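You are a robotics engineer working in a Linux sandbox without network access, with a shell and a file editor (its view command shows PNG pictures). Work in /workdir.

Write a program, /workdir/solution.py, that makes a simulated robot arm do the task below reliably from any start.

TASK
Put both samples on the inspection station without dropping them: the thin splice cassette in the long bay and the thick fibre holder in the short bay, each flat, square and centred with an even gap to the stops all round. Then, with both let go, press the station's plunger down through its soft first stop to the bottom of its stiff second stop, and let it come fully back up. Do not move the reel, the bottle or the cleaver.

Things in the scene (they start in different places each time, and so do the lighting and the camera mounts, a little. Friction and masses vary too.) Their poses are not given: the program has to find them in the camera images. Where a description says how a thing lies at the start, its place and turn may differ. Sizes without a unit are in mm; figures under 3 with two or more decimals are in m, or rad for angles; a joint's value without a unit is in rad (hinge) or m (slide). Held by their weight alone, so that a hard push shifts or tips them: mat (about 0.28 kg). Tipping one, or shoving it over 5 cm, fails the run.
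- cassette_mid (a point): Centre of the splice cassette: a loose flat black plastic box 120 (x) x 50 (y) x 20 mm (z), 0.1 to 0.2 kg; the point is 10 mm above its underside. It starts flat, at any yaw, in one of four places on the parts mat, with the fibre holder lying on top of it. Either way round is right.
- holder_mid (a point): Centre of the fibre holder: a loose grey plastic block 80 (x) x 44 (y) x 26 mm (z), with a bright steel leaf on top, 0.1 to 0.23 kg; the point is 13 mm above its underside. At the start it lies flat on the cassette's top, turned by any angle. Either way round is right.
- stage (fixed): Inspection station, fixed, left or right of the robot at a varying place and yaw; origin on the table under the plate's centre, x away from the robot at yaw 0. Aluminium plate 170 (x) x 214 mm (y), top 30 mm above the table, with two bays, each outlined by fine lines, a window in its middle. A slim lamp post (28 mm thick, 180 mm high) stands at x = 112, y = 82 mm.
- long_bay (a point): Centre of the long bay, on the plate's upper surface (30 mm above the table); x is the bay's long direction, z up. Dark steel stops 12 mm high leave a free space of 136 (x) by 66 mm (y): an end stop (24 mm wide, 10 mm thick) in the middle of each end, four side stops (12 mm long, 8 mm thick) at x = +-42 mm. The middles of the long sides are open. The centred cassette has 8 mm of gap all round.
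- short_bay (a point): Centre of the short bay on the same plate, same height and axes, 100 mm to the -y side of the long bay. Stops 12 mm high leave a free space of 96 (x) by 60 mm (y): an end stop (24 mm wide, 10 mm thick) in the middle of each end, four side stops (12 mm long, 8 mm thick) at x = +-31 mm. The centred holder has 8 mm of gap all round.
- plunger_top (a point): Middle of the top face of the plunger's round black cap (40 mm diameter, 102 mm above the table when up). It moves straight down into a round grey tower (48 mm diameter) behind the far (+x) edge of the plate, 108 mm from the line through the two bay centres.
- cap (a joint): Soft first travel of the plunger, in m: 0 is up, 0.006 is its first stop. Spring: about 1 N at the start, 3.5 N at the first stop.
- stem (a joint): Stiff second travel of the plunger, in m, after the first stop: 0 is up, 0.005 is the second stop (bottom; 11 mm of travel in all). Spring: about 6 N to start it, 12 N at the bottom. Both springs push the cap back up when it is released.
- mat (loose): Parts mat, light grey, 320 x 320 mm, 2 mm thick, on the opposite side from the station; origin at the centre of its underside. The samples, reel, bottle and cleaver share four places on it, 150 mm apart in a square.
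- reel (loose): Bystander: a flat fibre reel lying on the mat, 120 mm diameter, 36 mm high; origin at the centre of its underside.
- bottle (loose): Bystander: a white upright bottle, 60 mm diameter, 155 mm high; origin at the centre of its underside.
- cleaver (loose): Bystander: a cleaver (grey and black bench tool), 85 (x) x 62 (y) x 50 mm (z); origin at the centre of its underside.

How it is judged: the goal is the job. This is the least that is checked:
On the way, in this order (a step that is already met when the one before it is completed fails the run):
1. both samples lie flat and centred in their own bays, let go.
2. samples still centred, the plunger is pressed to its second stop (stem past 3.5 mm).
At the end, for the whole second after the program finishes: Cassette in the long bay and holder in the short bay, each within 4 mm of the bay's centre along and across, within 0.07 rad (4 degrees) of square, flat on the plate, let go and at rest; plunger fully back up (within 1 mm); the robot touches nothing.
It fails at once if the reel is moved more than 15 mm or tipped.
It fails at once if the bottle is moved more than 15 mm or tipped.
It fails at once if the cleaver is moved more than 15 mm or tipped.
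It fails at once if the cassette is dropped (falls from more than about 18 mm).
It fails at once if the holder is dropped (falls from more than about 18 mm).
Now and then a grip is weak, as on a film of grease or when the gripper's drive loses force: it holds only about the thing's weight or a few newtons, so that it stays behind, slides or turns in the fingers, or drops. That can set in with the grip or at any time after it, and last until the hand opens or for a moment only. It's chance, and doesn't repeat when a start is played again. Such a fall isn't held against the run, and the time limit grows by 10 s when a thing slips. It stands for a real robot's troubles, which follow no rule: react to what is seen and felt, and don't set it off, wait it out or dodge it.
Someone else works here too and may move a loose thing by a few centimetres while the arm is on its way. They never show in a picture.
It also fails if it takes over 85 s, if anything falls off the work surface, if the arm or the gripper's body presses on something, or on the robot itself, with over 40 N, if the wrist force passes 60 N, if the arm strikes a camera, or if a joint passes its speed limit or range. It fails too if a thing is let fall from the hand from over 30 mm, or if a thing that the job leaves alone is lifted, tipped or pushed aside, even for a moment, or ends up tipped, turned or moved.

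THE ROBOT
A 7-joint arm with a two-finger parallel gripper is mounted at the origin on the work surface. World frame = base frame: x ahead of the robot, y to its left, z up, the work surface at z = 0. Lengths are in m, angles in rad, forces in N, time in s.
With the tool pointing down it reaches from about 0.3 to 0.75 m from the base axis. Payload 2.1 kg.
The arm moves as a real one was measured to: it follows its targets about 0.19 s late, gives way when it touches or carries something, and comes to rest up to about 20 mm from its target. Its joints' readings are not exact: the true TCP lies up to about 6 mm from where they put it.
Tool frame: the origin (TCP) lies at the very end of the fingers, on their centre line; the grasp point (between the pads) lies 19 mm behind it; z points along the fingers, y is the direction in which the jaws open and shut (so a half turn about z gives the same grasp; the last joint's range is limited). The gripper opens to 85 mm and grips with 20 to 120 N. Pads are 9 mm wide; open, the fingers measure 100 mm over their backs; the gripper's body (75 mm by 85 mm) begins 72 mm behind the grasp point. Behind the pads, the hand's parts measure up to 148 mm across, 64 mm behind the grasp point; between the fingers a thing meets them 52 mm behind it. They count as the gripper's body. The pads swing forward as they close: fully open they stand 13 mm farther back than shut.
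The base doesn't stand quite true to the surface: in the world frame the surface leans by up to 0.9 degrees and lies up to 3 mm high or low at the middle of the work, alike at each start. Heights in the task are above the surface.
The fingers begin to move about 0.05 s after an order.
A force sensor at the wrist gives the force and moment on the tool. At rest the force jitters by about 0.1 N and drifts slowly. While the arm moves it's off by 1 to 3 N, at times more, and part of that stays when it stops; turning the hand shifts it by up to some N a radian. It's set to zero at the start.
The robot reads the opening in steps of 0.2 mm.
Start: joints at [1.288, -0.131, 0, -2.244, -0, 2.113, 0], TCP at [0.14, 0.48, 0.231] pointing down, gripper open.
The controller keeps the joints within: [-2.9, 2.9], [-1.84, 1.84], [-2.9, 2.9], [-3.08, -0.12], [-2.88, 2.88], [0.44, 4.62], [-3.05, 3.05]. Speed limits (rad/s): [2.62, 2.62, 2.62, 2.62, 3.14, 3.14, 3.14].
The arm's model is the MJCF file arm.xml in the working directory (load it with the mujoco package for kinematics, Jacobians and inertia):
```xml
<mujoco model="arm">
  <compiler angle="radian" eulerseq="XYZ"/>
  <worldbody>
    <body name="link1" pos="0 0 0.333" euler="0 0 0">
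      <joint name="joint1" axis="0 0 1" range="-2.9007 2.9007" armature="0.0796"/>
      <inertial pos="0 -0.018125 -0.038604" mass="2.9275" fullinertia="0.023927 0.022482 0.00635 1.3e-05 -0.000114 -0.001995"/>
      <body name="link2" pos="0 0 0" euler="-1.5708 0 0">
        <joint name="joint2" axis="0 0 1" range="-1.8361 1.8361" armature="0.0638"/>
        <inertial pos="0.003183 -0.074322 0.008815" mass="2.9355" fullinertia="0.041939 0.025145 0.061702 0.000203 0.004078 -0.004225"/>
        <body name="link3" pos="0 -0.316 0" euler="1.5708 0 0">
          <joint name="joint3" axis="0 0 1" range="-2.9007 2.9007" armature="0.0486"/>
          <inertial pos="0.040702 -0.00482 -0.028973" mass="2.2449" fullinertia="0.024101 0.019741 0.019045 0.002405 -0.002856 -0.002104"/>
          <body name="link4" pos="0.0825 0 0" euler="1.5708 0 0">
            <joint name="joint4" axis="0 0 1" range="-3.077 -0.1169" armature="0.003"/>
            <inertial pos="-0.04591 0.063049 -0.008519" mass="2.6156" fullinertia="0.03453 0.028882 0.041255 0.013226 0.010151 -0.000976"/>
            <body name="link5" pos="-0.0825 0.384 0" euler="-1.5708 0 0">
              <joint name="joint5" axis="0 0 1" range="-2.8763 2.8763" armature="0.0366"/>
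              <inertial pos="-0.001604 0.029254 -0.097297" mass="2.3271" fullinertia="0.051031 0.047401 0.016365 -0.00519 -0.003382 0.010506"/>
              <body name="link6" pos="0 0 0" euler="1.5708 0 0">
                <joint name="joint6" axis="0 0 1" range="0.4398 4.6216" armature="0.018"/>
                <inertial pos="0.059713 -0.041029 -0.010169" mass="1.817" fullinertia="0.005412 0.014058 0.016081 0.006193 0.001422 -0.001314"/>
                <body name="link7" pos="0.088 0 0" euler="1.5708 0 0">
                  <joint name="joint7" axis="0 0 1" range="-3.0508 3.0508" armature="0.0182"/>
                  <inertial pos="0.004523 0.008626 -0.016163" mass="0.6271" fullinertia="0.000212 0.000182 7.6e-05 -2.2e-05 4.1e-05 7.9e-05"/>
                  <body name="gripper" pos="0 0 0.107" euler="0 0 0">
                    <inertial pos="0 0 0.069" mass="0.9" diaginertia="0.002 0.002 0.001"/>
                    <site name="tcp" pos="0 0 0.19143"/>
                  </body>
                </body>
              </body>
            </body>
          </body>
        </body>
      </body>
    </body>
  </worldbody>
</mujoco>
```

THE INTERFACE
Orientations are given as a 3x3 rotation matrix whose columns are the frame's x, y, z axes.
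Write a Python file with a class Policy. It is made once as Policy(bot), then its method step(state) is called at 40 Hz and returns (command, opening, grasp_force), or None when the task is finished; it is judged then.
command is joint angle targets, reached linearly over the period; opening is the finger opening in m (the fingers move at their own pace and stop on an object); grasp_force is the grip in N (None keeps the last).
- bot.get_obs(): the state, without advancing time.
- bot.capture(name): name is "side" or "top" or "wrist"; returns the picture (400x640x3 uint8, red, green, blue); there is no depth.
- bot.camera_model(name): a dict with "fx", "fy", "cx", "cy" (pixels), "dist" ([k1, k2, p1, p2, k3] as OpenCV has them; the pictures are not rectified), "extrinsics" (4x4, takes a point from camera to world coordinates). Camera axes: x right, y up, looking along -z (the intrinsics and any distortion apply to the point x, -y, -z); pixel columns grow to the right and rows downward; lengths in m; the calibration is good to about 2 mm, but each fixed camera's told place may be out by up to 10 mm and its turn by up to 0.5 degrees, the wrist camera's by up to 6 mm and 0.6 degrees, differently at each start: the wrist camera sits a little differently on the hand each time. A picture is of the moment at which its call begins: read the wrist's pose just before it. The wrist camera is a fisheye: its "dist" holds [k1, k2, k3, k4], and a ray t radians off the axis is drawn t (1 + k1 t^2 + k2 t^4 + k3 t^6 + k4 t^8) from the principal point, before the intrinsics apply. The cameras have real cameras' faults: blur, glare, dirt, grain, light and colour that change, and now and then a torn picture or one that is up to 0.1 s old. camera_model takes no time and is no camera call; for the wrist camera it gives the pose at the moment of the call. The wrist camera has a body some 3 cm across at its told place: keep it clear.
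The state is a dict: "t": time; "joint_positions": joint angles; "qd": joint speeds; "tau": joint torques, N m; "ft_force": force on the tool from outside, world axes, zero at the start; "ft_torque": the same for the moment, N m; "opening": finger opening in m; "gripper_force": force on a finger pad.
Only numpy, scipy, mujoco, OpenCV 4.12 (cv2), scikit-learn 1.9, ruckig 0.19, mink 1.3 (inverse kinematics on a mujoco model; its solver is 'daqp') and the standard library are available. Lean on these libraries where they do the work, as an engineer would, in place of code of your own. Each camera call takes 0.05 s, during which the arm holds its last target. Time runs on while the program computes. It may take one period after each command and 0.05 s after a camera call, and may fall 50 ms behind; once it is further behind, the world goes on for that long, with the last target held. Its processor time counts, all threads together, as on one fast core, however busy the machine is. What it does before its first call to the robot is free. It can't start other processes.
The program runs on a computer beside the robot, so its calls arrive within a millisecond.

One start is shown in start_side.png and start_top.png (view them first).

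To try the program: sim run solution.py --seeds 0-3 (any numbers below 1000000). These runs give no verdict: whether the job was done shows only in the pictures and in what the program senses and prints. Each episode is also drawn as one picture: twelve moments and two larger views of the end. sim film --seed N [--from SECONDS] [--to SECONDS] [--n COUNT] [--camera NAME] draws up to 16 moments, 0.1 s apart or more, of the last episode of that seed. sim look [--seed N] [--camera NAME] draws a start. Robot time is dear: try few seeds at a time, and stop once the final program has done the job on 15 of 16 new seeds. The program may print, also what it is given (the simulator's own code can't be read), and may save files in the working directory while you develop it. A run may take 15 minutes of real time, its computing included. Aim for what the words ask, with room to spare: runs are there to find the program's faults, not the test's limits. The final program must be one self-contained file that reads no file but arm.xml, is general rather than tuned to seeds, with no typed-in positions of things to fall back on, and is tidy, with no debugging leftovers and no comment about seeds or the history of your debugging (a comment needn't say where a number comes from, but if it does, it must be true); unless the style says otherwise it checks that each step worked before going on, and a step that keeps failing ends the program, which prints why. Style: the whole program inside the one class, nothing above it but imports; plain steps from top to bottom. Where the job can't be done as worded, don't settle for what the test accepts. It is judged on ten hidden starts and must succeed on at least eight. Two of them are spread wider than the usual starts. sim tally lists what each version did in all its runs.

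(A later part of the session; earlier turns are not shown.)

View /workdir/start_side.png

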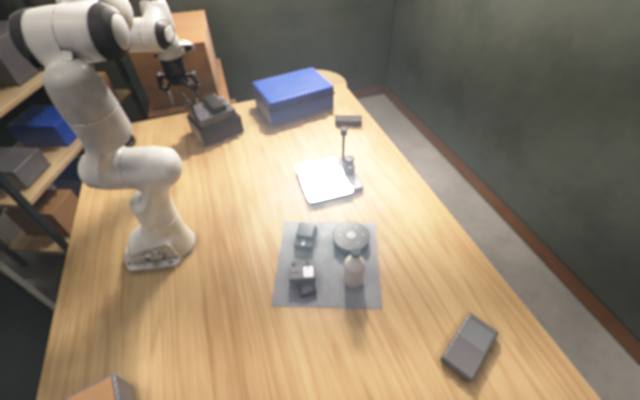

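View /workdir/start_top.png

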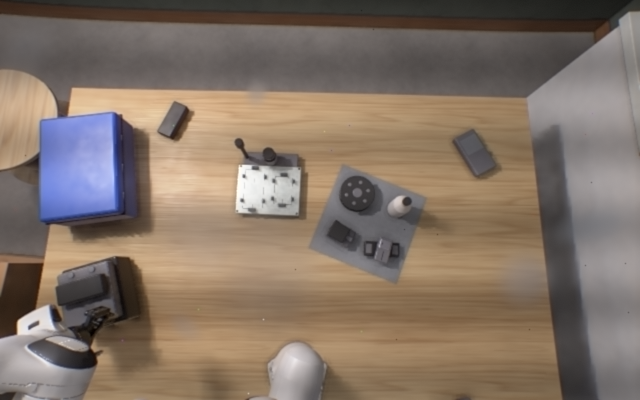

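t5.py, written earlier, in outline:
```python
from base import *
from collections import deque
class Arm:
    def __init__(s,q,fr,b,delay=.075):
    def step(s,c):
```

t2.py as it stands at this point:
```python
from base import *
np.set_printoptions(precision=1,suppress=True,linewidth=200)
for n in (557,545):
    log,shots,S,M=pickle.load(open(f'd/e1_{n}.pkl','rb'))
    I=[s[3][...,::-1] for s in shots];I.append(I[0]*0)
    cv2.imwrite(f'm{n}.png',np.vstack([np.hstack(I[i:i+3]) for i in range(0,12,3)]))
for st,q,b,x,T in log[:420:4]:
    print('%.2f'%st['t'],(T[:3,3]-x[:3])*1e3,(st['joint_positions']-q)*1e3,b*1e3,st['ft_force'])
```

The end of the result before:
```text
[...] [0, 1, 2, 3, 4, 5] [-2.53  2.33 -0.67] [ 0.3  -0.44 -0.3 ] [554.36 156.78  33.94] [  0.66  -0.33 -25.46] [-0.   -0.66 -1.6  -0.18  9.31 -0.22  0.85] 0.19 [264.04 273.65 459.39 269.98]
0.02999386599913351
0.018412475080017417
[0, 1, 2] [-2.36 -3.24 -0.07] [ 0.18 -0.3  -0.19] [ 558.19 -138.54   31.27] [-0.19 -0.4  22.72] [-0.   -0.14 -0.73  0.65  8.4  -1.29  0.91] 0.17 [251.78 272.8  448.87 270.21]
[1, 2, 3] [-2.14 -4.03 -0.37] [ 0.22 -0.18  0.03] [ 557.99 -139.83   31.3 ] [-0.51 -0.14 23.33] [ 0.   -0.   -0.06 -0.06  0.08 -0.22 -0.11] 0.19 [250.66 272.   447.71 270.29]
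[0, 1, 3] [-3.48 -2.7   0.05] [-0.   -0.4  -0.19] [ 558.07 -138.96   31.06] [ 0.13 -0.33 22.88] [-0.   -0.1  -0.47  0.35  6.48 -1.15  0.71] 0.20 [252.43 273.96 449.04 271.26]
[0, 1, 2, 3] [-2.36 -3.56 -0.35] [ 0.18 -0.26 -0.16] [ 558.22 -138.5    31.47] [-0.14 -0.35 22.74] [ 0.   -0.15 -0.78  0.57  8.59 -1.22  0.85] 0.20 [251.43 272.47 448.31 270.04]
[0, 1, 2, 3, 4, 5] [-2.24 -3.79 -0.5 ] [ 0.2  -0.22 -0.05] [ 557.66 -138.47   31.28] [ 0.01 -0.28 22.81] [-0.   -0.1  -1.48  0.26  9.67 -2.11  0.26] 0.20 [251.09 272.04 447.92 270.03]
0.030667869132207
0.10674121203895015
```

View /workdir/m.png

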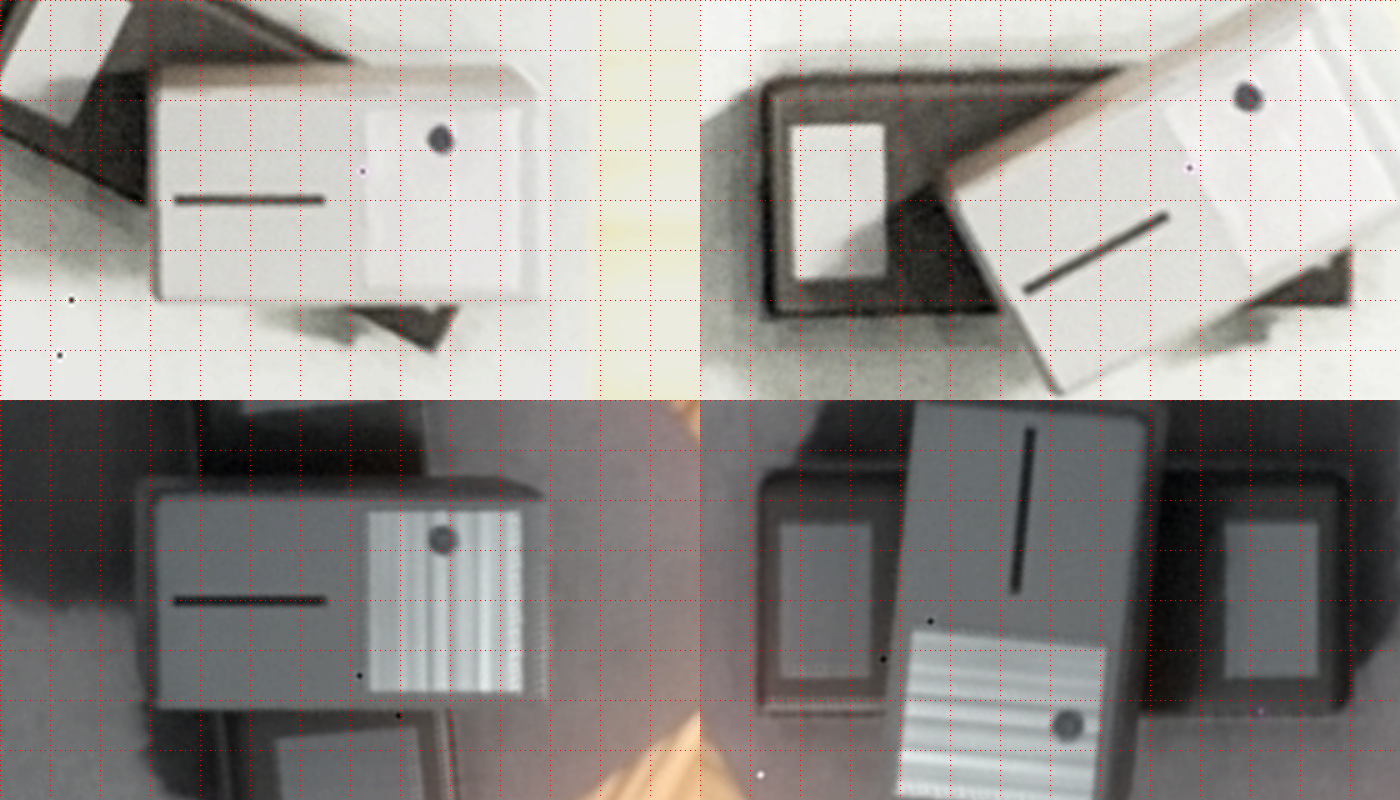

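```bash
cd /workdir; cat > solution.py <<'E'
from collections import deque
from itertools import product
from types import SimpleNamespace

import cv2
import mink
import mujoco
import numpy as np
import ruckig
from scipy.ndimage import gaussian_filter1d
from scipy.optimize import least_squares


class Policy:
    """Puts the holder and the cassette in their bays, then presses the plunger.

    The job is the generator `run`; each `yield` lets one control period pass.
    Hand goals are (x, y, z, yaw) with the tool pointing down. The poses of things
    are 4x4 matrices whose origin is the middle of the top face.
    """

    DT = 0.025
    TRAVEL_Z = 0.22    # fingertips clear of everything
    CARRY_Z = 0.08     # a sample's underside clear of all but the tall things
    GRIP = 70.0

    # The station, in the frame of the plate's top. Stops: x, y and half sizes.
    PLUNGER = np.array([0.108, 0.0, 0.072])
    POST = np.array([0.112, 0.082, 0.150])
    STOPS = np.array(
        [(side * x, y, 0.005, 0.012) for x, y in ((0.073, 0.05), (0.053, -0.05)) for side in (-1, 1)]
        + [(side * x, y, 0.006, 0.004) for side in (-1, 1)
           for x, y in ((0.042, 0.087), (0.042, 0.013), (0.031, -0.016), (0.031, -0.084))])

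    # The arm's own impedance, friction and torque offsets, fitted to logged motion.
    JOINT_K = np.diag([40.0, 30, 50, 25, 35, 25, 10])
    JOINT_D = np.diag([4.0, 6, 5, 5, 3, 2, 1])
    FLANGE_K = np.diag([400.0] * 3 + [15] * 3)
    FLANGE_D = np.diag([37.0] * 3 + [2] * 3)
    FRICTION = np.array([0.95, 1.05, 0.6, 0.85, 0.55, 0.62, 0.48])
    TORQUE_OFFSET = np.array([-0.55, -1.75, 0.4, 0.9, 0.0, -0.14, 0.0])

    # Kinds of mark: brighter along the normal, an edge of either sign, a thin dark line.
    RISE, EDGE, LINE = 0, 1, 2

    def __init__(self, bot):
        cv2.setNumThreads(1)
        self.bot = bot
        self.model = mujoco.MjModel.from_xml_path("arm.xml")
        self.model.opt.gravity[:] = 0
        self.data = mujoco.MjData(self.model)
        self.describe_things()

        self.state = bot.get_obs()
        q = np.array(self.state["joint_positions"])
        self.ik = mink.Configuration(self.model, q)
        self.reach_task = mink.FrameTask("tcp", "site", 1.0, 0.5)
        self.elbow_task = mink.PostureTask(self.model, [0, 0, 0.1, 0, 0, 0, 0])
        self.elbow_task.set_target(q)
        self.joint_offset = np.zeros(7)
        self.plan = deque([q] * 5, maxlen=5)
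        self.trim = self.TORQUE_OFFSET.copy()
        self.in_contact = False
        self.push = 0.0
        self.opening = 0.085
        self.held = None

        hand = self.fk(q)
        self.goal = self.xyz_yaw(hand)
        self.trail = deque([hand] * 5, maxlen=5)
        self.forces = deque([0.0] * 3, maxlen=3)
        self.mount = np.linalg.inv(hand) @ bot.camera_model("wrist")["extrinsics"]
        self.script = self.run()

    def step(self, state):
        self.state = state
        self.trail.append(self.fk(state["joint_positions"] + self.joint_offset))
        self.forces.append(state["ft_force"][2])
        try:
            next(self.script)
        except StopIteration:
            return None
        except RuntimeError as reason:
            print(f"Stopped at {state['t']:.1f} s: {reason}")
            return None
        return self.servo(), self.opening, self.GRIP

    # ------------------------------------------------------------------ the job

    def run(self):
        yield from self.find_station_and_mat()
        yield from self.calibrate_over_station()
        to_do = [self.holder, self.cassette]
        for _ in range(3):
            for sample in to_do:
                yield from self.transfer(sample)
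            to_do = yield from self.inspect()
            if not to_do:
                break
        else:
            raise RuntimeError(f"the {to_do[0].name} will not lie centred in its bay")
        cap_before = self.cap_height
        yield from self.press_plunger()
        if (yield from self.inspect()):
            raise RuntimeError("a sample is no longer seen centred after the press")
        if self.cap_height < cap_before - 0.003:
            raise RuntimeError("the plunger has not come back up")
        self.say("done")

    def find_station_and_mat(self):
        """Rough places, from the top camera."""
        def mat_pattern(x, y):
            size = np.maximum(abs(x), abs(y))
            return (size > 0.135) & (size < 0.16), (size > 0.16) & (size < 0.18)

        for _ in range(5):
            shot = yield from self.snap("top")
            plate_score, self.plate = self.spot_plate(shot, (0.53, 0), (0.42, 0.7), np.radians(range(-75, 76, 3)))
            blueness = np.log((shot.rgb[..., 2] + 8) / (shot.rgb[..., 0] + 8))
            view = self.plan_view(shot, blueness, (0.53, 0, 0), (0.52, 0.78), 0.005)
            mat_score, self.mat = self.match(view, mat_pattern, 0.26, np.radians(range(-45, 45, 3)))
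            if plate_score > 0.1 and mat_score > 0.1:
                break
        else:
            raise RuntimeError("the top camera does not show the station and the mat")

        # The bottle is on the whitest place; any place nearly as white counts as tall too.
        self.places = np.array(list(product((-0.075, 0.075), (-0.075, 0.075), (0.0,))))
        mat_grey = np.percentile(self.plan_view(shot, shot.grey, self.mat[:3, 3], (0.11, 0.11), 0.004).image, 70)
        white = []
        for x, y, _ in self.apply(self.mat, self.places):
            patch = self.plan_view(shot, shot.grey, (x, y, 0.08), (0.03, 0.03), 0.003).image
            white.append(np.clip(patch / mat_grey - 1.1, 0, 0.3).mean())
        self.tall_place = np.array(white) >= 0.6 * max(white)

    def calibrate_over_station(self):
        """Fits the plate, the camera mount and the joint offsets to three views of the plate."""
        rough, views = self.plate, []
        for z, turn in ((0.24, 0.0), (0.16, 1.0), (0.16, -1.0)):
            x, y, _ = self.apply(self.plate, [-0.01, 0, 0])
            goal = np.array([x, y, z, self.yaw(self.plate) + turn])
            yield from (self.move(goal) if views else self.travel(goal))
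            for _ in range(4):
                shot = yield from self.snap()
                yaws = self.yaw(self.plate) + np.radians(range(-1, 2) if views else range(-5, 6))
                _, guess = self.spot_plate(shot, self.plate[:2, 3], (0.18, 0.18), yaws)
                pose, quality = self.track(shot, self.plate_marks, guess, (8, 5, 3, 2))
                if quality > 0.5:
                    break
            else:
                raise RuntimeError("the wrist camera does not show the station's plate")
            self.plate = pose
            views.append((shot, self.measure(shot, self.plate_marks, pose, 2)))

        spread = np.array([0.003] * 3 + [0.005] * 3 + [0.05] * 6 + [0.003] * 7)

        def misfit(scaled):
            change, rows = scaled * spread, [scaled]
            for shot, seen in views:
                shot.camera = self.fk(shot.q + change[12:]) @ self.mount @ self.pose(change[:6])
                rows.append(self.misfit(shot, self.plate_marks, self.plate @ self.pose(change[6:12]), seen))
            return np.concatenate(rows)

        change = least_squares(misfit, np.zeros(19), max_nfev=10).x * spread
        if np.linalg.norm(change[:3]) > 0.015:
            raise RuntimeError("the views of the plate do not agree")
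        self.mount = self.mount @ self.pose(change[:6])
        self.plate = self.plate @ self.pose(change[6:12])
        self.joint_offset = change[12:]
        self.mat[:3, 3] += self.plate[:3, 3] - rough[:3, 3]

    def transfer(self, sample):
        for _ in range(5):
            yield from self.find(sample)
            if ((yield from self.pick(sample)) and (yield from self.carry(sample))
                    and (yield from self.place(sample))):
                return
            yield from self.let_go(sample)
        raise RuntimeError(f"the {sample.name} could not be brought to its bay")

    def find(self, sample):
        """Looks down where the sample was last known, then over the mat and the station."""
        spots = [self.mat[:3, 3], self.plate[:3, 3], *self.apply(self.mat, self.places)]
        if sample.pose is not None:
            spots.insert(0, sample.pose[:3, 3])
        for x, y, _ in spots:
            yaw = np.arctan2(y, x)
            z = 0.27 if sample.pose is None else self.TRAVEL_Z
            yield from self.travel([x - 0.02 * np.cos(yaw), y - 0.02 * np.sin(yaw), z, yaw])
            shot = yield from self.snap()
            for level in sample.levels:
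                top = self.plate[2, 3] - 0.03 + level + sample.size[2]
                pose, quality = self.search(shot, sample, (x, y, top), 0.15)
                if quality > 0.55:
                    sample.pose = pose
                    if self.cassette.pose is None:
                        self.cassette.pose = pose @ self.pose([0, 0, -sample.size[2], 0, 0, 0])
                    return
        raise RuntimeError(f"the {sample.name} is not to be seen lying face up")

    def pick(self, sample):
        self.opening = sample.size[1] + 0.03
        grasp = self.grasp_of(sample)
        yield from self.travel(grasp + [0, 0, 0.05, 0])

        # Look again from close by, until the sample is where the hand is.
        for _ in range(4):
            shot = yield from self.snap()
            pose, quality = self.search(shot, sample, sample.pose[:3, 3], 0.06)
            if quality < 0.5:
                return self.say(f"the {sample.name} is not under the hand")
            sample.pose = pose
            grasp = self.grasp_of(sample, self.goal[3])
            if np.all(abs(grasp - self.goal) < [0.008, 0.008, 1, 0.1]):
                break
            yield from self.move(grasp + [0, 0, 0.05, 0])
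        else:
            return self.say(f"the {sample.name} does not stay put")

        above = np.array([*grasp[:2], self.goal[2], grasp[3]])
        if not (yield from self.move(grasp, bend=above, speed=0.06, guard=7.0)):
            if self.goal[2] > sample.pose[2, 3] - 0.009:
                return self.say(f"the fingers met something beside the {sample.name}")
            yield from self.move(self.goal + [0, 0, 0.005, 0])
        shot = yield from self.snap()
        pose, quality = self.track(shot, sample.marks, sample.pose)
        if quality < 0.5:
            return self.say(f"the {sample.name} is not between the fingers")
        sample.pose = pose

        self.in_contact = True
        yield from self.set_jaws(0.0)
        self.in_contact = False
        if abs(self.state["opening"] - sample.size[1]) > 0.004:
            return self.say(f"the jaws did not close on the {sample.name}'s width")
        self.in_hand = np.linalg.inv(self.hand) @ sample.pose
        self.held, self.push = sample, -1.5
        return True

    def carry(self, sample):
        """Lifts the sample and takes it over its bay, low if there is a way round the tall things."""
        start = self.goal.copy()
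        below_tips = self.in_hand[2, 3] + sample.size[2]
        end = self.xyz_yaw(self.bay(sample))
        end[2] = max(self.CARRY_Z + below_tips, start[2] + 0.03)
        bend = self.way_round(start, end)
        height = end[2] if bend is not None else self.TRAVEL_Z
        yield from self.move([*start[:2], height, start[3]], speed=0.15)
        if self.holding():
            yield from self.move([*end[:2], height, end[3]], bend=bend, speed=0.3)
        if self.holding():
            yield from self.move([*end[:2], self.plate[2, 3] + below_tips + 0.025, end[3]], speed=0.15)
        return self.holding() or self.say(f"the {sample.name} slipped out of the hand")

    def place(self, sample):
        """Lines the sample up with its bay in one picture, sets it down, checks it and lets go."""
        landed = False
        for attempt in range(5):
            shot = yield from self.snap()
            if not self.holding():
                return self.say(f"the {sample.name} slipped out of the hand")
            pose, quality = self.track(shot, sample.marks, sample.pose)
            if quality < 0.6:
                pose, quality = self.search(shot, sample, sample.pose[:3, 3], 0.03)
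            if quality > 0.45:
                sample.pose, self.in_hand = pose, np.linalg.inv(self.hand) @ pose
            self.refresh_plate(shot)
            if landed and self.is_seated(sample, 0.0015 if attempt < 3 else 0.003):
                yield from self.let_go(sample)
                return True
            if attempt == 4:
                return self.say(f"the {sample.name} does not sit down centred")

            error = self.bay_error(sample)
            turned = self.pose([0, 0, 0, 0, 0, -error[3]])
            target = self.bay(sample)[:3, 3] + self.apply(turned, self.hand[:3, 3] - sample.pose[:3, 3])
            target = np.append(target, self.yaw(self.hand) - error[3])
            if landed:
                yield from self.move(self.goal + [0, 0, 0.004, 0])
            clear = 0.006 if max(abs(error[:2])) + 0.06 * abs(error[3]) < 0.006 else 0.018
            yield from self.move(target + [0, 0, clear, 0], speed=0.06, guard=7.0)
            yield from self.settle(0.0005)
            yield from self.move(target - [0, 0, 0.012, 0], speed=0.015, guard=4.5)
            landed = True

    def let_go(self, sample):
        if self.held:
            sample.levels = (0.0, 0.02, 0.04, 0.056)
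        self.held, self.push = None, 0.0
        yield from self.set_jaws(sample.size[1] + 0.022)
        yield from self.move(self.goal + [0, 0, 0.04, 0], speed=0.2)

    def inspect(self):
        """Looks at the whole station; notes the cap's height and returns the samples that are not seated."""
        self.opening = 0.085
        yield from self.move([*self.apply(self.plate, [0.01, 0, 0.15]), self.yaw(self.plate)])
        for _ in range(3):
            shot = yield from self.snap()
            self.refresh_plate(shot)
            wrong = []
            for sample in (self.holder, self.cassette):
                pose, quality = self.track(shot, sample.marks, sample.pose, (6, 4, 2), firm=True)
                if quality > 0.45:
                    sample.pose = pose
                if quality <= 0.45 or not self.is_seated(sample, 0.0028):
                    wrong.append(sample)
            if not wrong:
                break
        seen = self.measure(shot, self.cap_marks, self.plate, 8)
        self.cap_height = least_squares(
            lambda z: self.misfit(shot, self.cap_marks, self.plate @ self.pose([0, 0, z[0], 0, 0, 0]), seen),
            [0.0], loss="soft_l1", x_scale=0.001).x[0]
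        return wrong

    def press_plunger(self):
        """Presses with the shut fingertips, the hand turned so that its narrow side faces the lamp post."""
        self.opening = 0.0
        top = np.append(self.apply(self.plate, self.PLUNGER), self.yaw(self.plate) + np.pi / 2)
        above = top + [0, 0, 0.012, 0]
        yield from self.move(above, bend=top + [0, 0, 0.08, 0])
        for _ in range(3):
            yield from self.settle(0.001)
            zero = self.force
            yield from self.move(top - [0, 0, 0.012, 0], speed=0.02, guard=5.0)
            self.in_contact = True
            record = [(self.force - zero, self.hand[2, 3])]
            while record[-1][0] < 20.0 and self.push < 36.0 and self.hand[2, 3] > top[2] - 0.022:
                self.push += 12.0 * self.DT
                yield
                record.append((self.force - zero, self.hand[2, 3]))
            yield from self.wait(0.3)

            # At the bottom, force well beyond the spring's brings no further travel.
            beyond = [z for force, z in record if force > 16.0]
            bottomed = beyond and beyond[0] - self.hand[2, 3] < 0.0015 and top[2] - self.hand[2, 3] > 0.004
            while self.push > 0:
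                self.push = max(self.push - 30.0 * self.DT, 0.0)
                yield
            yield from self.move(above, speed=0.04)
            if bottomed:
                yield from self.move(top + [0, 0, 0.05, 0])
                return
        raise RuntimeError("the plunger does not go down to its second stop")

    # ------------------------------------------------------------------ where things are

    def bay(self, sample):
        """The pose that the sample should end in."""
        return self.plate @ self.pose([0, sample.bay_y, sample.size[2], 0, 0, 0])

    def bay_error(self, sample):
        error = self.xyz_yaw(np.linalg.inv(self.bay(sample)) @ sample.pose)
        error[3] = (error[3] + np.pi / 2) % np.pi - np.pi / 2
        return error

    def is_seated(self, sample, slack):
        flat = sample.pose[:3, 2] @ self.plate[:3, 2] > np.cos(0.07)
        return flat and np.all(abs(self.bay_error(sample)) < [slack, slack, 0.004, 15 * slack])

    def holding(self):
        """Tells whether the sample is still between the jaws, and keeps its pose up to date."""
        if self.held is None or self.state["opening"] < self.held.size[1] - 0.006:
            return False
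        self.held.pose = self.hand @ self.in_hand
        return True

    def tall_things(self):
        """Centres and radii of the lamp post, the plunger and the bottle."""
        centres = np.vstack([self.apply(self.plate, [self.POST, self.PLUNGER]),
                             self.apply(self.mat, self.places[self.tall_place])])
        return centres[:, :2], np.array([0.014, 0.014] + [0.05] * (len(centres) - 2))

    def grasp_of(self, sample, near_yaw=None):
        """The hand's goal for a grip across the sample's middle, the camera away from tall things."""
        x, y, _ = self.apply(sample.pose, [0, 0, -sample.size[2] / 2])
        near_yaw = self.yaw(self.plate) if near_yaw is None else near_yaw
        centres, radii = self.tall_things()

        def cost(yaw):
            camera = (self.hand_pose([x, y, 0, yaw]) @ self.mount)[:2, 3]
            crowded = np.any(np.linalg.norm(centres - camera, axis=1) < radii + 0.03)
            return abs(yaw - near_yaw) + 3 * crowded + 20 * (abs(yaw - np.arctan2(y, x)) > 2.8)

        yaw = min(self.yaw(sample.pose) + np.pi * np.arange(-2, 3), key=cost)
        z = sample.pose[2, 3] - sample.size[2] + 0.007
        sweep = [(0, side * (sample.size[1] / 2 + d), 0) for side in (-1, 1) for d in (0, 0.01, 0.02)]
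        sweep = self.apply(np.linalg.inv(self.plate) @ self.hand_pose([x, y, z, yaw]), sweep)
        if self.on_stops(sweep[:, 0], sweep[:, 1], 0.01).any():
            z = max(z, self.plate[2, 3] + 0.014)
        return np.array([x, y, z, yaw])

    def way_round(self, start, end):
        """The bend of the best level curve that clears the tall things, or None."""
        grid = np.linspace(-0.5, 0.5, 31)
        bends = (start[:2] + end[:2]) / 2 + np.array(list(product(grid, grid)))
        paths = self.curve(start[:2], bends[:, None], end[:2], np.linspace(0, 1, 30)[:, None])
        centres, radii = self.tall_things()
        room = np.linalg.norm(paths[:, :, None] - centres, axis=3) - radii
        needed = np.clip(np.minimum(room[0, 0], room[0, -1]) - 0.002, 0.07, 0.095)
        reach = np.linalg.norm(paths, axis=2)
        fine = (room > needed).all(axis=(1, 2)) & (reach.min(1) > 0.29) & (reach.max(1) < max(0.74, reach[0, 0] + 0.002))
        if not fine.any():
            return None
        over_places = np.linalg.norm(paths[:, :, None] - self.apply(self.mat, self.places)[:, :2], axis=3).min(2) < 0.09
        cost = (np.linalg.norm(np.diff(paths, axis=1), axis=2) * (1 + over_places[:, 1:])).sum(1)
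        cost += 0.1 * np.linalg.norm(bends - bends.mean(0), axis=1)
        return np.array([*bends[np.where(fine, cost, np.inf).argmin()], end[2], (start[3] + end[3]) / 2])

    # ------------------------------------------------------------------ moving

    def travel(self, goal):
        """Takes the empty hand up, across above everything, and down."""
        goal = np.array(goal, float)
        if self.goal[2] < self.TRAVEL_Z - 0.015:
            yield from self.move([*self.goal[:2], self.TRAVEL_Z, self.goal[3]])
        across = np.array([*goal[:2], max(goal[2], self.TRAVEL_Z), goal[3]])
        bend = (self.goal + across) / 2
        bend[:2] *= max(1, min(np.hypot(*self.goal[:2]), np.hypot(*goal[:2]), 0.5) / np.hypot(*bend[:2]))
        yield from self.move(across, bend=bend)
        yield from self.move(goal)

    def move(self, goal, bend=None, speed=0.5, guard=None):
        """Moves along a line or a curve; stops and returns False if the upward force grows by `guard`."""
        start, goal = self.goal.copy(), np.array(goal, float)
        bend = (start + goal) / 2 if bend is None else bend
        legs = 2 * np.array([bend - start, goal - bend])
        length, turn = np.linalg.norm(legs[:, :3], axis=1).max() + 1e-5, abs(legs[:, 3]).max() + 1e-5
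        ask, timing = ruckig.InputParameter(1), ruckig.Trajectory(1)
        ask.current_position, ask.target_position = [0.0], [1.0]
        ask.max_velocity = [min(speed / length, 1.7 / turn, 10)]
        ask.max_acceleration = [min(3 * speed / length, 6 / turn, 40)]
        ask.max_jerk = [min(16 * speed / length, 35 / turn, 400)]
        ruckig.Ruckig(1).calculate(ask, timing)
        zero, trim = self.force, deque([self.trim], maxlen=12)
        self.in_contact = False
        if length + turn < 1e-4:
            return True
        for t in np.arange(self.DT, timing.duration + self.DT, self.DT):
            self.goal = self.curve(start, bend, goal, timing.at_time(min(t, timing.duration))[0][0])
            yield
            self.holding()
            trim.append(self.trim)
            if guard is not None and self.force - zero > guard:
                self.trim, self.in_contact = trim[0], True
                self.goal[2] = self.hand[2, 3] - 0.0005
                self.plan.extend([self.solve_ik()] * self.plan.maxlen)
                return False
        return True

    def settle(self, tolerance=np.inf):
        """Waits, for a second at most, until the hand is still and near its goal."""
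        for _ in range(40):
            drift = self.trail[-1] - self.trail[0]
            still = np.linalg.norm(drift[:3, 3]) < 0.0003 and abs(drift[:3, :3]).max() < 0.0012
            if still and np.linalg.norm(self.hand[:2, 3] - self.goal[:2]) < tolerance:
                return
            yield

    def set_jaws(self, opening):
        self.opening = opening
        recent = deque(maxlen=5)
        for tick in range(60):
            yield
            recent.append(self.state["opening"])
            if tick > 8 and np.ptp(recent) < 0.0003:
                return

    def wait(self, seconds):
        for _ in range(round(seconds / self.DT)):
            yield

    def solve_ik(self):
        self.reach_task.set_target(mink.SE3.from_matrix(self.hand_pose(self.goal)))
        for _ in range(2):
            velocity = mink.solve_ik(self.ik, [self.reach_task, self.elbow_task], self.DT, "daqp", damping=1e-4)
            self.ik.integrate_inplace(velocity, self.DT)
        return self.ik.q

    def servo(self):
        """Joint targets that make up for the soft arm's damping, inertia, friction and load."""
        self.plan.append(self.solve_ik())
        q, before, earlier = self.plan[-1], self.plan[-2], self.plan[-3]
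        speed = (q - before) / self.DT
        error = self.plan[0] - self.bot.get_obs()["joint_positions"] - self.joint_offset

        self.data.qpos[:], self.data.qvel[:] = q, speed
        self.data.qacc[:] = (q - 2 * before + earlier) / self.DT ** 2
        mujoco.mj_inverse(self.model, self.data)
        jac = np.zeros((6, 7))
        mujoco.mj_jacBody(self.model, self.data, jac[:3], jac[3:], self.model.body("gripper").id)
        stiffness = self.JOINT_K + jac.T @ self.FLANGE_K @ jac
        damping = self.JOINT_D + jac.T @ self.FLANGE_D @ jac

        torque = self.data.qfrc_inverse + damping @ speed + self.trim - jac[2] * self.push
        if not self.in_contact:
            torque += self.FRICTION * np.tanh((speed + 4 * error) / 0.01)
            self.trim = np.clip(self.trim + 2.5 * self.DT * stiffness @ np.clip(error, -0.004, 0.004),
                                self.TORQUE_OFFSET - 2, self.TORQUE_OFFSET + 2)
        return q + 0.5 * error + np.linalg.solve(stiffness, torque)

    # ------------------------------------------------------------------ seeing

    def describe_things(self):
        """The marks by which each thing is seen, drawn in mm. Rows: x, y, z, normal x, y, kind, weight."""
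        def line(a, b, kind, weight=1.0):
            a, b = np.array(a, float), np.array(b, float)
            length = np.linalg.norm(b - a)
            count, (tx, ty) = max(1, round(length / 4)), (b - a) / length
            return [(*(a + (b - a) * (i + 0.5) / count) / 1000, 0, ty, -tx, kind, weight) for i in range(count)]

        def box(x, y, dx, dy, kind, weight=1.0, inward=False):
            corners = [(x - dx, y - dy), (x + dx, y - dy), (x + dx, y + dy), (x - dx, y + dy)][::-1 if inward else 1]
            return [mark for i in range(4) for mark in line(corners[i - 1], corners[i], kind, weight)]

        def dot(x, y, radius, weight=1.0, z=0, count=8):
            return [((x + radius * np.cos(a)) / 1000, (y + radius * np.sin(a)) / 1000, z / 1000,
                     np.cos(a), np.sin(a), self.RISE, weight) for a in np.arange(count) * 2 * np.pi / count]

        marks = [mark for x, y in product((-79, 79), (-101, 101)) for mark in dot(x, y, 3.3)]
        for y, dx, dy in ((50, 68, 33), (-50, 48, 30)):
            marks += box(0, y, dx, dy, self.LINE)
            marks += line((25, y), (dx - 5, y), self.LINE) + line((-25, y), (5 - dx, y), self.LINE)
        marks = np.array(marks)
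        self.plate_marks = marks[~self.on_stops(marks[:, 0], marks[:, 1], 0.004)]
        rim = np.array(dot(108, 0, 19.5, z=71, count=40))
        self.cap_marks = rim[rim[:, 3] > 0]

        # `levels` are the heights above the table at which the underside may lie.
        self.holder = SimpleNamespace(
            name="holder", size=np.array([0.080, 0.044, 0.026]), bay_y=-0.05, levels=(0.022, 0.002), pose=None,
            marks=np.array(line((-35, 0), (-5, 0), self.LINE, 4.0) + dot(18.4, 12, 2.8, 2.0)
                           + box(19.2, 0, 15.3, 18, self.EDGE, 0.7) + box(0, 0, 39.3, 21.4, self.EDGE, 0.7)))
        self.cassette = SimpleNamespace(
            name="cassette", size=np.array([0.120, 0.050, 0.020]), bay_y=0.05, levels=(0.002,), pose=None,
            marks=np.array(box(-45, 0, 9.3, 15.6, self.RISE, inward=True) + box(45, 0, 9.3, 15.6, self.RISE, inward=True)
                           + box(0, 0, 59.5, 24.5, self.EDGE, 0.15)))

    def snap(self, name="wrist"):
        """The median of three pictures taken at rest, with the camera's model and a mask of the fingers."""
        yield from self.settle()
        frames, joints = [], []
        for _ in range(3):
            joints.append(self.bot.get_obs()["joint_positions"])
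            frames.append(self.bot.capture(name))
        a, b, c = frames
        rgb = np.maximum(np.minimum(a, b), np.minimum(np.maximum(a, b), c)).astype(np.float32)
        told = self.bot.camera_model(name)
        shot = SimpleNamespace(
            rgb=rgb, grey=cv2.cvtColor(rgb, cv2.COLOR_RGB2GRAY), q=np.median(joints, axis=0),
            lens=cv2.fisheye if name == "wrist" else cv2, dist=np.array(told["dist"], float),
            matrix=np.array([[told["fx"], 0, told["cx"]], [0, told["fy"], told["cy"]], [0, 0, 1]]),
            camera=np.array(told["extrinsics"]), hidden=np.zeros(rgb.shape[:2], np.uint8))
        if name == "wrist":
            hand, gap = self.fk(shot.q + self.joint_offset), self.state["opening"] / 2
            shot.camera = hand @ self.mount
            for side in (-1, 1):
                self.hide(shot, hand, (-0.007, 0.007), (side * (gap - 0.001), side * (gap + 0.01)), (-0.06, 0))
                self.hide(shot, hand, (-0.018, 0.018), (side * (gap - 0.003), side * 0.07), (-0.09, -0.065))
        yield
        return shot

    def hide(self, shot, pose, xs, ys, zs):
        """Masks what a box covers in the picture."""
        pixels = self.project(shot, self.apply(pose, list(product(xs, ys, zs))))
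        cv2.fillConvexPoly(shot.hidden, cv2.convexHull(pixels.round().astype(np.int32)), 1)

    def project(self, shot, points):
        """World points to pixels of a wrist picture."""
        rays = (points - shot.camera[:3, 3]) @ shot.camera[:3, :3] * [1, -1, -1]
        flat = rays[:, :2] / np.maximum(rays[:, 2:], 0.001)
        return cv2.fisheye.distortPoints(flat[None], shot.matrix, shot.dist)[0]

    def plan_view(self, shot, image, centre, half, cell):
        """The picture redrawn on the level plane through `centre`: columns along x, rows along y."""
        corner = np.array(centre, float) - [*half, 0]
        to_ray = np.diag([1, -1, -1]) @ shot.camera[:3, :3].T @ np.column_stack(
            [(cell, 0, 0), (0, cell, 0), corner - shot.camera[:3, 3]])
        size = (round(2 * half[0] / cell), round(2 * half[1] / cell))
        maps = shot.lens.initUndistortRectifyMap(shot.matrix, shot.dist, np.linalg.inv(to_ray), np.eye(3), size, cv2.CV_32FC1)
        image = cv2.remap(image, *maps, cv2.INTER_LINEAR, borderMode=cv2.BORDER_REPLICATE)
        return SimpleNamespace(image=image, corner=corner, cell=cell)

    def match(self, view, pattern, radius, yaws):
        """Score and pose at which the pattern's first region stands out most from its second."""
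        n = int(radius / view.cell)
        y, x = np.mgrid[-n:n + 1, -n:n + 1] * view.cell
        found = []
        for yaw in yaws:
            high, low = pattern(np.cos(yaw) * x + np.sin(yaw) * y, np.cos(yaw) * y - np.sin(yaw) * x)
            template = (high / high.sum() - low / low.sum()).astype(np.float32)
            _, score, _, (column, row) = cv2.minMaxLoc(cv2.matchTemplate(view.image, template, cv2.TM_CCORR))
            found.append((score, *(view.corner + view.cell * np.array([column + n, row + n, 0])), 0, 0, yaw))
        return max(found)[0], self.pose(max(found)[1:])

    def on_stops(self, x, y, margin):
        return np.any([(abs(x - sx) < dx + margin) & (abs(y - sy) < dy + margin) for sx, sy, dx, dy in self.STOPS], axis=0)

    def spot_plate(self, shot, centre, half, yaws):
        """Finds the plate roughly by its pattern of dark stops."""
        def pattern(x, y):
            stops = self.on_stops(x, y, 0.001)
            return stops, (abs(x) < 0.082) & (abs(y) < 0.104) & ~stops

        cell, width = (0.002, 11) if shot.lens is cv2.fisheye else (0.003, 7)
        view = self.plan_view(shot, np.log(shot.grey + 8), (*centre, 0.039), half, cell)
        view.image = np.minimum(cv2.morphologyEx(view.image, cv2.MORPH_BLACKHAT, np.ones((width, width))), 0.3)
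        score, pose = self.match(view, pattern, 0.135, yaws)
        pose[2, 3] = 0.03
        return score, pose

    def refresh_plate(self, shot):
        """Measures the plate anew, so that it shares this picture's errors with the samples."""
        masked = SimpleNamespace(**{**vars(shot), "hidden": shot.hidden.copy()})
        for sample in (self.holder, self.cassette):
            dx, dy, _ = sample.size / 2 + 0.002
            self.hide(masked, sample.pose, (-dx, dx), (-dy, dy), (-sample.size[2], 0))
        pose, quality = self.track(masked, self.plate_marks, self.plate, (6, 4, 2), firm=True)
        if quality > 0.4:
            self.plate = pose

    def search(self, shot, sample, centre, half):
        """Finds a sample at any yaw within `half` of `centre`; returns its pose and the fit's quality."""
        cell, border, bins = 0.001, 35, 24
        view = self.plan_view(shot, shot.grey, centre, [half + 2 * cell * border] * 2, cell)
        gy, gx = np.gradient(cv2.GaussianBlur(view.image, None, 0.8))
        (gxy, gxx), gyy = np.gradient(gx), np.gradient(gy, axis=0)
        slope, ridge = cv2.magnitude(gx, gy) + 0.7, cv2.magnitude(gxx - gyy, 2 * gxy) + 1.5
        evidence = {}
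        for k in range(bins // 2):
            c, s = float(np.cos(2 * np.pi * k / bins)), float(np.sin(2 * np.pi * k / bins))
            rise = (c * gx + s * gy) / slope
            rise *= rise * rise
            line = ((c * c - s * s) * (gxx - gyy) + 4 * c * s * gxy) / ridge * (gxx + gyy > 0)
            up, down, line = (cv2.dilate(np.maximum(e, 0), np.ones((3, 3)))[::2, ::2].copy() for e in (rise, -rise, line))
            evidence[k] = (up, np.maximum(up, down), line)
            evidence[k + bins // 2] = (down, *evidence[k][1:])

        n, found = len(line) - 2 * border, []
        normals = np.arctan2(sample.marks[:, 4], sample.marks[:, 3])
        for yaw in np.radians(range(0, 360, 4) if sample is self.holder else range(0, 180, 3)):
            cells = (self.apply(self.pose([0, 0, 0, 0, 0, yaw]), sample.marks[:, :3]) / (2 * cell)).round().astype(int) + border
            turns = ((normals + yaw) * bins / (2 * np.pi)).round().astype(int) % bins
            votes = np.zeros((n, n), np.float32)
            for (column, row, _), k, (kind, weight) in zip(cells, turns, sample.marks[:, 5:].tolist()):
                cv2.scaleAdd(evidence[k][int(kind)][row:row + n, column:column + n], weight, votes, votes)
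            _, score, _, (column, row) = cv2.minMaxLoc(votes)
            found.append((score, *(view.corner + 2 * cell * np.array([column + border, row + border, 0])), 0, 0, yaw))
        fits = [self.track(shot, sample.marks, self.pose(guess[1:]), (5, 3, 2)) for guess in sorted(found)[-4:]]
        return max(fits, key=lambda fit: fit[1])

    def track(self, shot, marks, guess, reaches=(9, 5, 3, 2), firm=False):
        """Refines a pose; returns it and the share of the marks found. `firm` trusts its height and tilt."""
        spread = np.array([0.01, 0.01, 0.001, 0.003, 0.003, 0.2] if firm else [0.01, 0.01, 0.008, 0.025, 0.025, 0.2])
        scaled, pose = np.zeros(6), guess
        for reach in reaches:
            seen = self.measure(shot, marks, pose, reach)
            scaled = least_squares(
                lambda s: np.append(self.misfit(shot, marks, guess @ self.pose(s * spread), seen), s),
                scaled, loss="soft_l1", f_scale=reach / 8, max_nfev=6).x
            pose = guess @ self.pose(scaled * spread)
        close = abs(self.misfit(shot, marks, pose, seen)) < np.sqrt(seen.weight)
        return pose, (seen.weight * close).sum() / max((marks[:, 6] * seen.visible).sum(), 0.5 * marks[:, 6].sum())

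    def measure(self, shot, marks, pose, reach):
        """Looks for each mark along its normal, up to `reach` pixels from where the pose puts it."""
        points, normals = self.apply(pose, marks[:, :3]), marks[:, 3:5] @ pose[:3, :2].T
        pixels = self.project(shot, points)
        along = self.project(shot, points + 0.001 * np.cross(pose[:3, 2], normals)) - pixels
        along /= np.linalg.norm(along, axis=1, keepdims=True)
        across = along[:, ::-1] * [-1, 1]
        steps = np.arange(-reach - 3, reach + 3.1, 0.25)
        strips = [cv2.remap(shot.grey, ((pixels + k * along)[:, None] + steps[:, None] * across[:, None]).astype(np.float32),
                            None, cv2.INTER_CUBIC, borderMode=cv2.BORDER_REPLICATE) for k in (-1.5, -0.5, 0.5, 1.5)]
        slope = 4 * gaussian_filter1d(np.mean(strips, axis=0), 3, order=1)
        sideways = abs(gaussian_filter1d(strips[-1] - strips[0], 3)) / 3
        response = np.choose(marks[:, 5:6].astype(int), [slope, abs(slope), 4 * gaussian_filter1d(slope, 4, order=1)])
        peaks = (response > np.roll(response, 1, 1)) & (response >= np.roll(response, -1, 1)) & (abs(steps) <= reach)
        response = np.maximum(response - sideways, 0) * peaks
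        best = (np.sqrt(response) * np.exp(-0.7 * (steps / reach) ** 2)).argmax(1)
        strength = response[np.arange(len(marks)), best] ** 2
        inside = np.clip(pixels, 4, np.array(shot.grey.shape[::-1]) - 5)
        visible = (inside == pixels).all(1) & (shot.hidden[inside[:, 1].astype(int), inside[:, 0].astype(int)] == 0)
        return SimpleNamespace(pixels=pixels + steps[best, None] * across, across=across, visible=visible,
                               weight=marks[:, 6] * visible * strength / (strength + 1))

    def misfit(self, shot, marks, pose, seen):
        pixels = self.project(shot, self.apply(pose, marks[:, :3]))
        return ((pixels - seen.pixels) * seen.across).sum(1) * np.sqrt(seen.weight)

    # ------------------------------------------------------------------ small helpers

    @property
    def hand(self):
        return self.trail[-1]

    @property
    def force(self):
        """The upward force on the tool, without spikes."""
        return np.median(self.forces)

    def say(self, text):
        print(f"{self.state['t']:.1f} s: {text}")

    def fk(self, q):
        self.data.qpos[:] = q
        mujoco.mj_kinematics(self.model, self.data)
        pose, tcp = np.eye(4), self.data.site("tcp")
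        pose[:3, :3], pose[:3, 3] = tcp.xmat.reshape(3, 3), tcp.xpos
        return pose

    def hand_pose(self, goal):
        return self.pose([*goal[:3], 0, 0, goal[3]]) @ np.diag([1.0, -1, -1, 1])

    def xyz_yaw(self, pose):
        return np.append(pose[:3, 3], self.yaw(pose))

    @staticmethod
    def yaw(pose):
        return np.arctan2(pose[1, 0], pose[0, 0])

    @staticmethod
    def pose(vector):
        """A 4x4 pose from a position and a rotation vector."""
        pose = np.eye(4)
        pose[:3, :3], pose[:3, 3] = cv2.Rodrigues(np.array(vector[3:], float))[0], vector[:3]
        return pose

    @staticmethod
    def apply(pose, points):
        return np.asarray(points) @ pose[:3, :3].T + pose[:3, 3]

    @staticmethod
    def curve(start, bend, end, u):
        return (1 - u) ** 2 * start + 2 * u * (1 - u) * bend + u ** 2 * end
E
cat > off.py <<'E'
import numpy as np,pickle,time,cv2,glob,os
from solution import Policy
np.set_printoptions(precision=2,suppress=True,linewidth=200)
class Bot:
    def __init__(s,q,cam,im=None):s.q=q;s.cam=cam;s.im=im
    def get_obs(s):return dict(t=0,joint_positions=np.array(s.q),ft_force=np.zeros(3),opening=.085)
    def camera_model(s,n):return s.cam
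    def capture(s,n):return s.im
def drive(g):
    try:
        while 1:next(g)
    except StopIteration as e:return e.value
E
cat > t9.py <<'E'
from off import *
from t5 import Arm
for n in (557,545):
    log,shots,S,M=pickle.load(open(f'd/e1_{n}.pkl','rb'))
    for name,H,cam,im in [shots[3]]+shots[6:]:
        q=min(log,key=lambda l:abs(l[4]-H).sum())[0]['joint_positions'];p=Policy(Bot(q,cam,im));sh=drive(p.snap())
        for s,z in((p.holder,.05),(p.cassette,.024)):
            t=time.time();T,ql=p.search(sh,s,(*H[:2,3],z),.15);print(name,s.name,p.xyz_yaw(T)*[1e3,1e3,1e3,57.3],'%.2f %.2fs'%(ql,time.time()-t),end=' | ')
        print()
for f in sorted(glob.glob('d/start*'),key=os.path.getmtime):
    cam,ims=pickle.load(open(f,'rb'))['top'];p=Policy(Bot(q,cam,ims[0]));drive(p.find_station_and_mat());print(p.xyz_yaw(p.plate),p.xyz_yaw(p.mat),p.places[p.tall_place,:2])
q=log[0][0]['joint_positions']
a=Arm(q,[1.3,1.24,.6,1.02,.7,.75,.56],np.array([-.4,-1.4,.2,1.1,.1,-.1,0]));b=Bot(a.d.qpos,shots[0][2]);p=Policy(b)
def sc():
    for g,v in(([.5,-.2,.24,0],.5),([.5,-.2,.16,1],.5),([.5,-.2,.06,1],.5),([.502,-.201,.01,1.01],.06),([.5,-.2,.01,1],.06),([.5,-.2,0,1],.015)):
        t0=k;yield from p.move(g,speed=v);t1=k;yield from p.settle(.0005);print((t1-t0)/40,(k-t1)/40,(p.xyz_yaw(p.hand)-p.goal)*1e3,'max',np.abs(E).max(0)*1e3);E.clear()
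p.script=sc();k=0;E=[]
while (r:=p.step(b.get_obs())):E.append(p.fk(p.plan[0])[:3,3]-p.hand[:3,3]);a.step(r[0]);k+=1
E
python t9.py
```

```text
st_c holder [586.69  42.13  44.81 142.84] 0.22 0.26s | st_c cassette [644.59  60.35  20.95  65.23] 0.38 0.13s | 
mat holder [ 488.53 -143.77   49.36   89.35] 0.78 0.15s | mat cassette [ 483.5  -160.58   13.44   61.84] 0.64 0.13s | 
p0 holder [ 607.18 -289.37   60.76 -161.14] 0.50 0.15s | p0 cassette [ 633.43 -321.23    8.21   18.85] 0.37 0.13s | 
p1 holder [ 491.86 -140.6    43.53   87.92] 0.81 0.16s | p1 cassette [ 484.37 -159.61   21.58   61.9 ] 0.54 0.13s | 
p2 holder [ 595.39 -162.41   48.87   48.08] 0.06 0.16s | p2 cassette [ 483.68 -158.4    16.51   61.74] 0.55 0.13s | 
p3 holder [ 481.24 -207.05   55.21   -8.81] 0.26 0.16s | p3 cassette [ 628.54 -308.65   23.91   17.24] 0.42 0.13s | 
st_c holder [ 627.48 -172.55   60.85  116.97] 0.55 0.26s | st_c cassette [524.89 -86.52  28.24  23.43] 0.60 0.22s | 
mat holder [647.05 260.28  47.58  31.7 ] 0.88 0.31s | mat cassette [649.77 263.05  18.68 127.49] 0.79 0.24s | 
p0 holder [645.36 259.61  46.3   31.62] 0.92 0.24s | p0 cassette [646.15 262.07  20.43 127.6 ] 0.86 0.19s | 
p1 holder [ 621.25  240.69   44.46 -148.08] 0.19 0.25s | p1 cassette [595.12 338.55  21.73 124.5 ] 0.35 0.21s | 
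p2 holder [545.54 311.96  59.6   29.82] 0.58 0.14s | p2 cassette [460.59 185.8   23.89  60.72] 0.44 0.12s | 
p3 holder [640.07 257.47  57.51  32.61] 0.66 0.14s | p3 cassette [646.83 264.92  18.82 128.13] 0.89 0.14s | 
[ 0.56  0.16  0.03 -0.42] [ 0.55 -0.23  0.    0.  ] [[0.07 0.07]]
[ 0.55 -0.12  0.03  0.42] [ 0.53  0.24  0.   -0.37] [[0.07 0.07]]
[ 0.57 -0.17  0.03  0.05] [ 0.45  0.23  0.   -0.1 ] [[-0.07  0.07]
 [ 0.07 -0.07]]
[ 0.55  0.29  0.03 -0.37] [ 0.58 -0.22  0.   -0.05] [[-0.07  0.07]]
[ 0.46 -0.3   0.03 -0.21] [0.47 0.19 0.   0.16] [[-0.07  0.07]]
[ 0.58  0.21  0.03 -0.37] [ 0.47 -0.12  0.    0.1 ] [[0.07 0.07]]
[ 0.47  0.3   0.03 -0.1 ] [ 0.53 -0.2   0.    0.37] [[ 0.07 -0.07]]
[ 0.46 -0.1   0.03 -0.26] [ 0.58  0.17  0.   -0.21] [[ 0.07 -0.07]]
[ 0.5  -0.26  0.03  0.26] [ 0.48  0.1   0.   -0.37] [[-0.07  0.07]
 [ 0.07  0.07]]
[0.43 0.21 0.03 0.26] [ 0.59 -0.14  0.   -0.21] [[-0.07 -0.07]]
[ 0.48  0.17  0.03 -0.31] [ 0.47 -0.32  0.   -0.42] [[ 0.07 -0.07]]
[ 0.43  0.31  0.03 -0.42] [ 0.49 -0.28  0.   -0.05] [[-0.07 -0.07]]
2.075 1.0 [0.51 0.37 0.04 2.14] max [2.19 2.26 0.94]
1.05 0.1 [ 0.01  0.3   0.52 -1.29] max [1.43 1.11 1.82]
0.75 1.0 [ 0.71 -0.22  0.69 -1.59] max [1.95 0.7  4.56]
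1.375 1.0 [-0.54  0.21  0.06 -0.73] max [2.07 0.91 1.34]
0.45 1.0 [ 0.72 -0.52 -0.08  2.76] max [2.03 1.03 0.31]
1.2 1.0 [-0.83  0.06  0.13  0.95] max [0.83 0.53 1.64]
```

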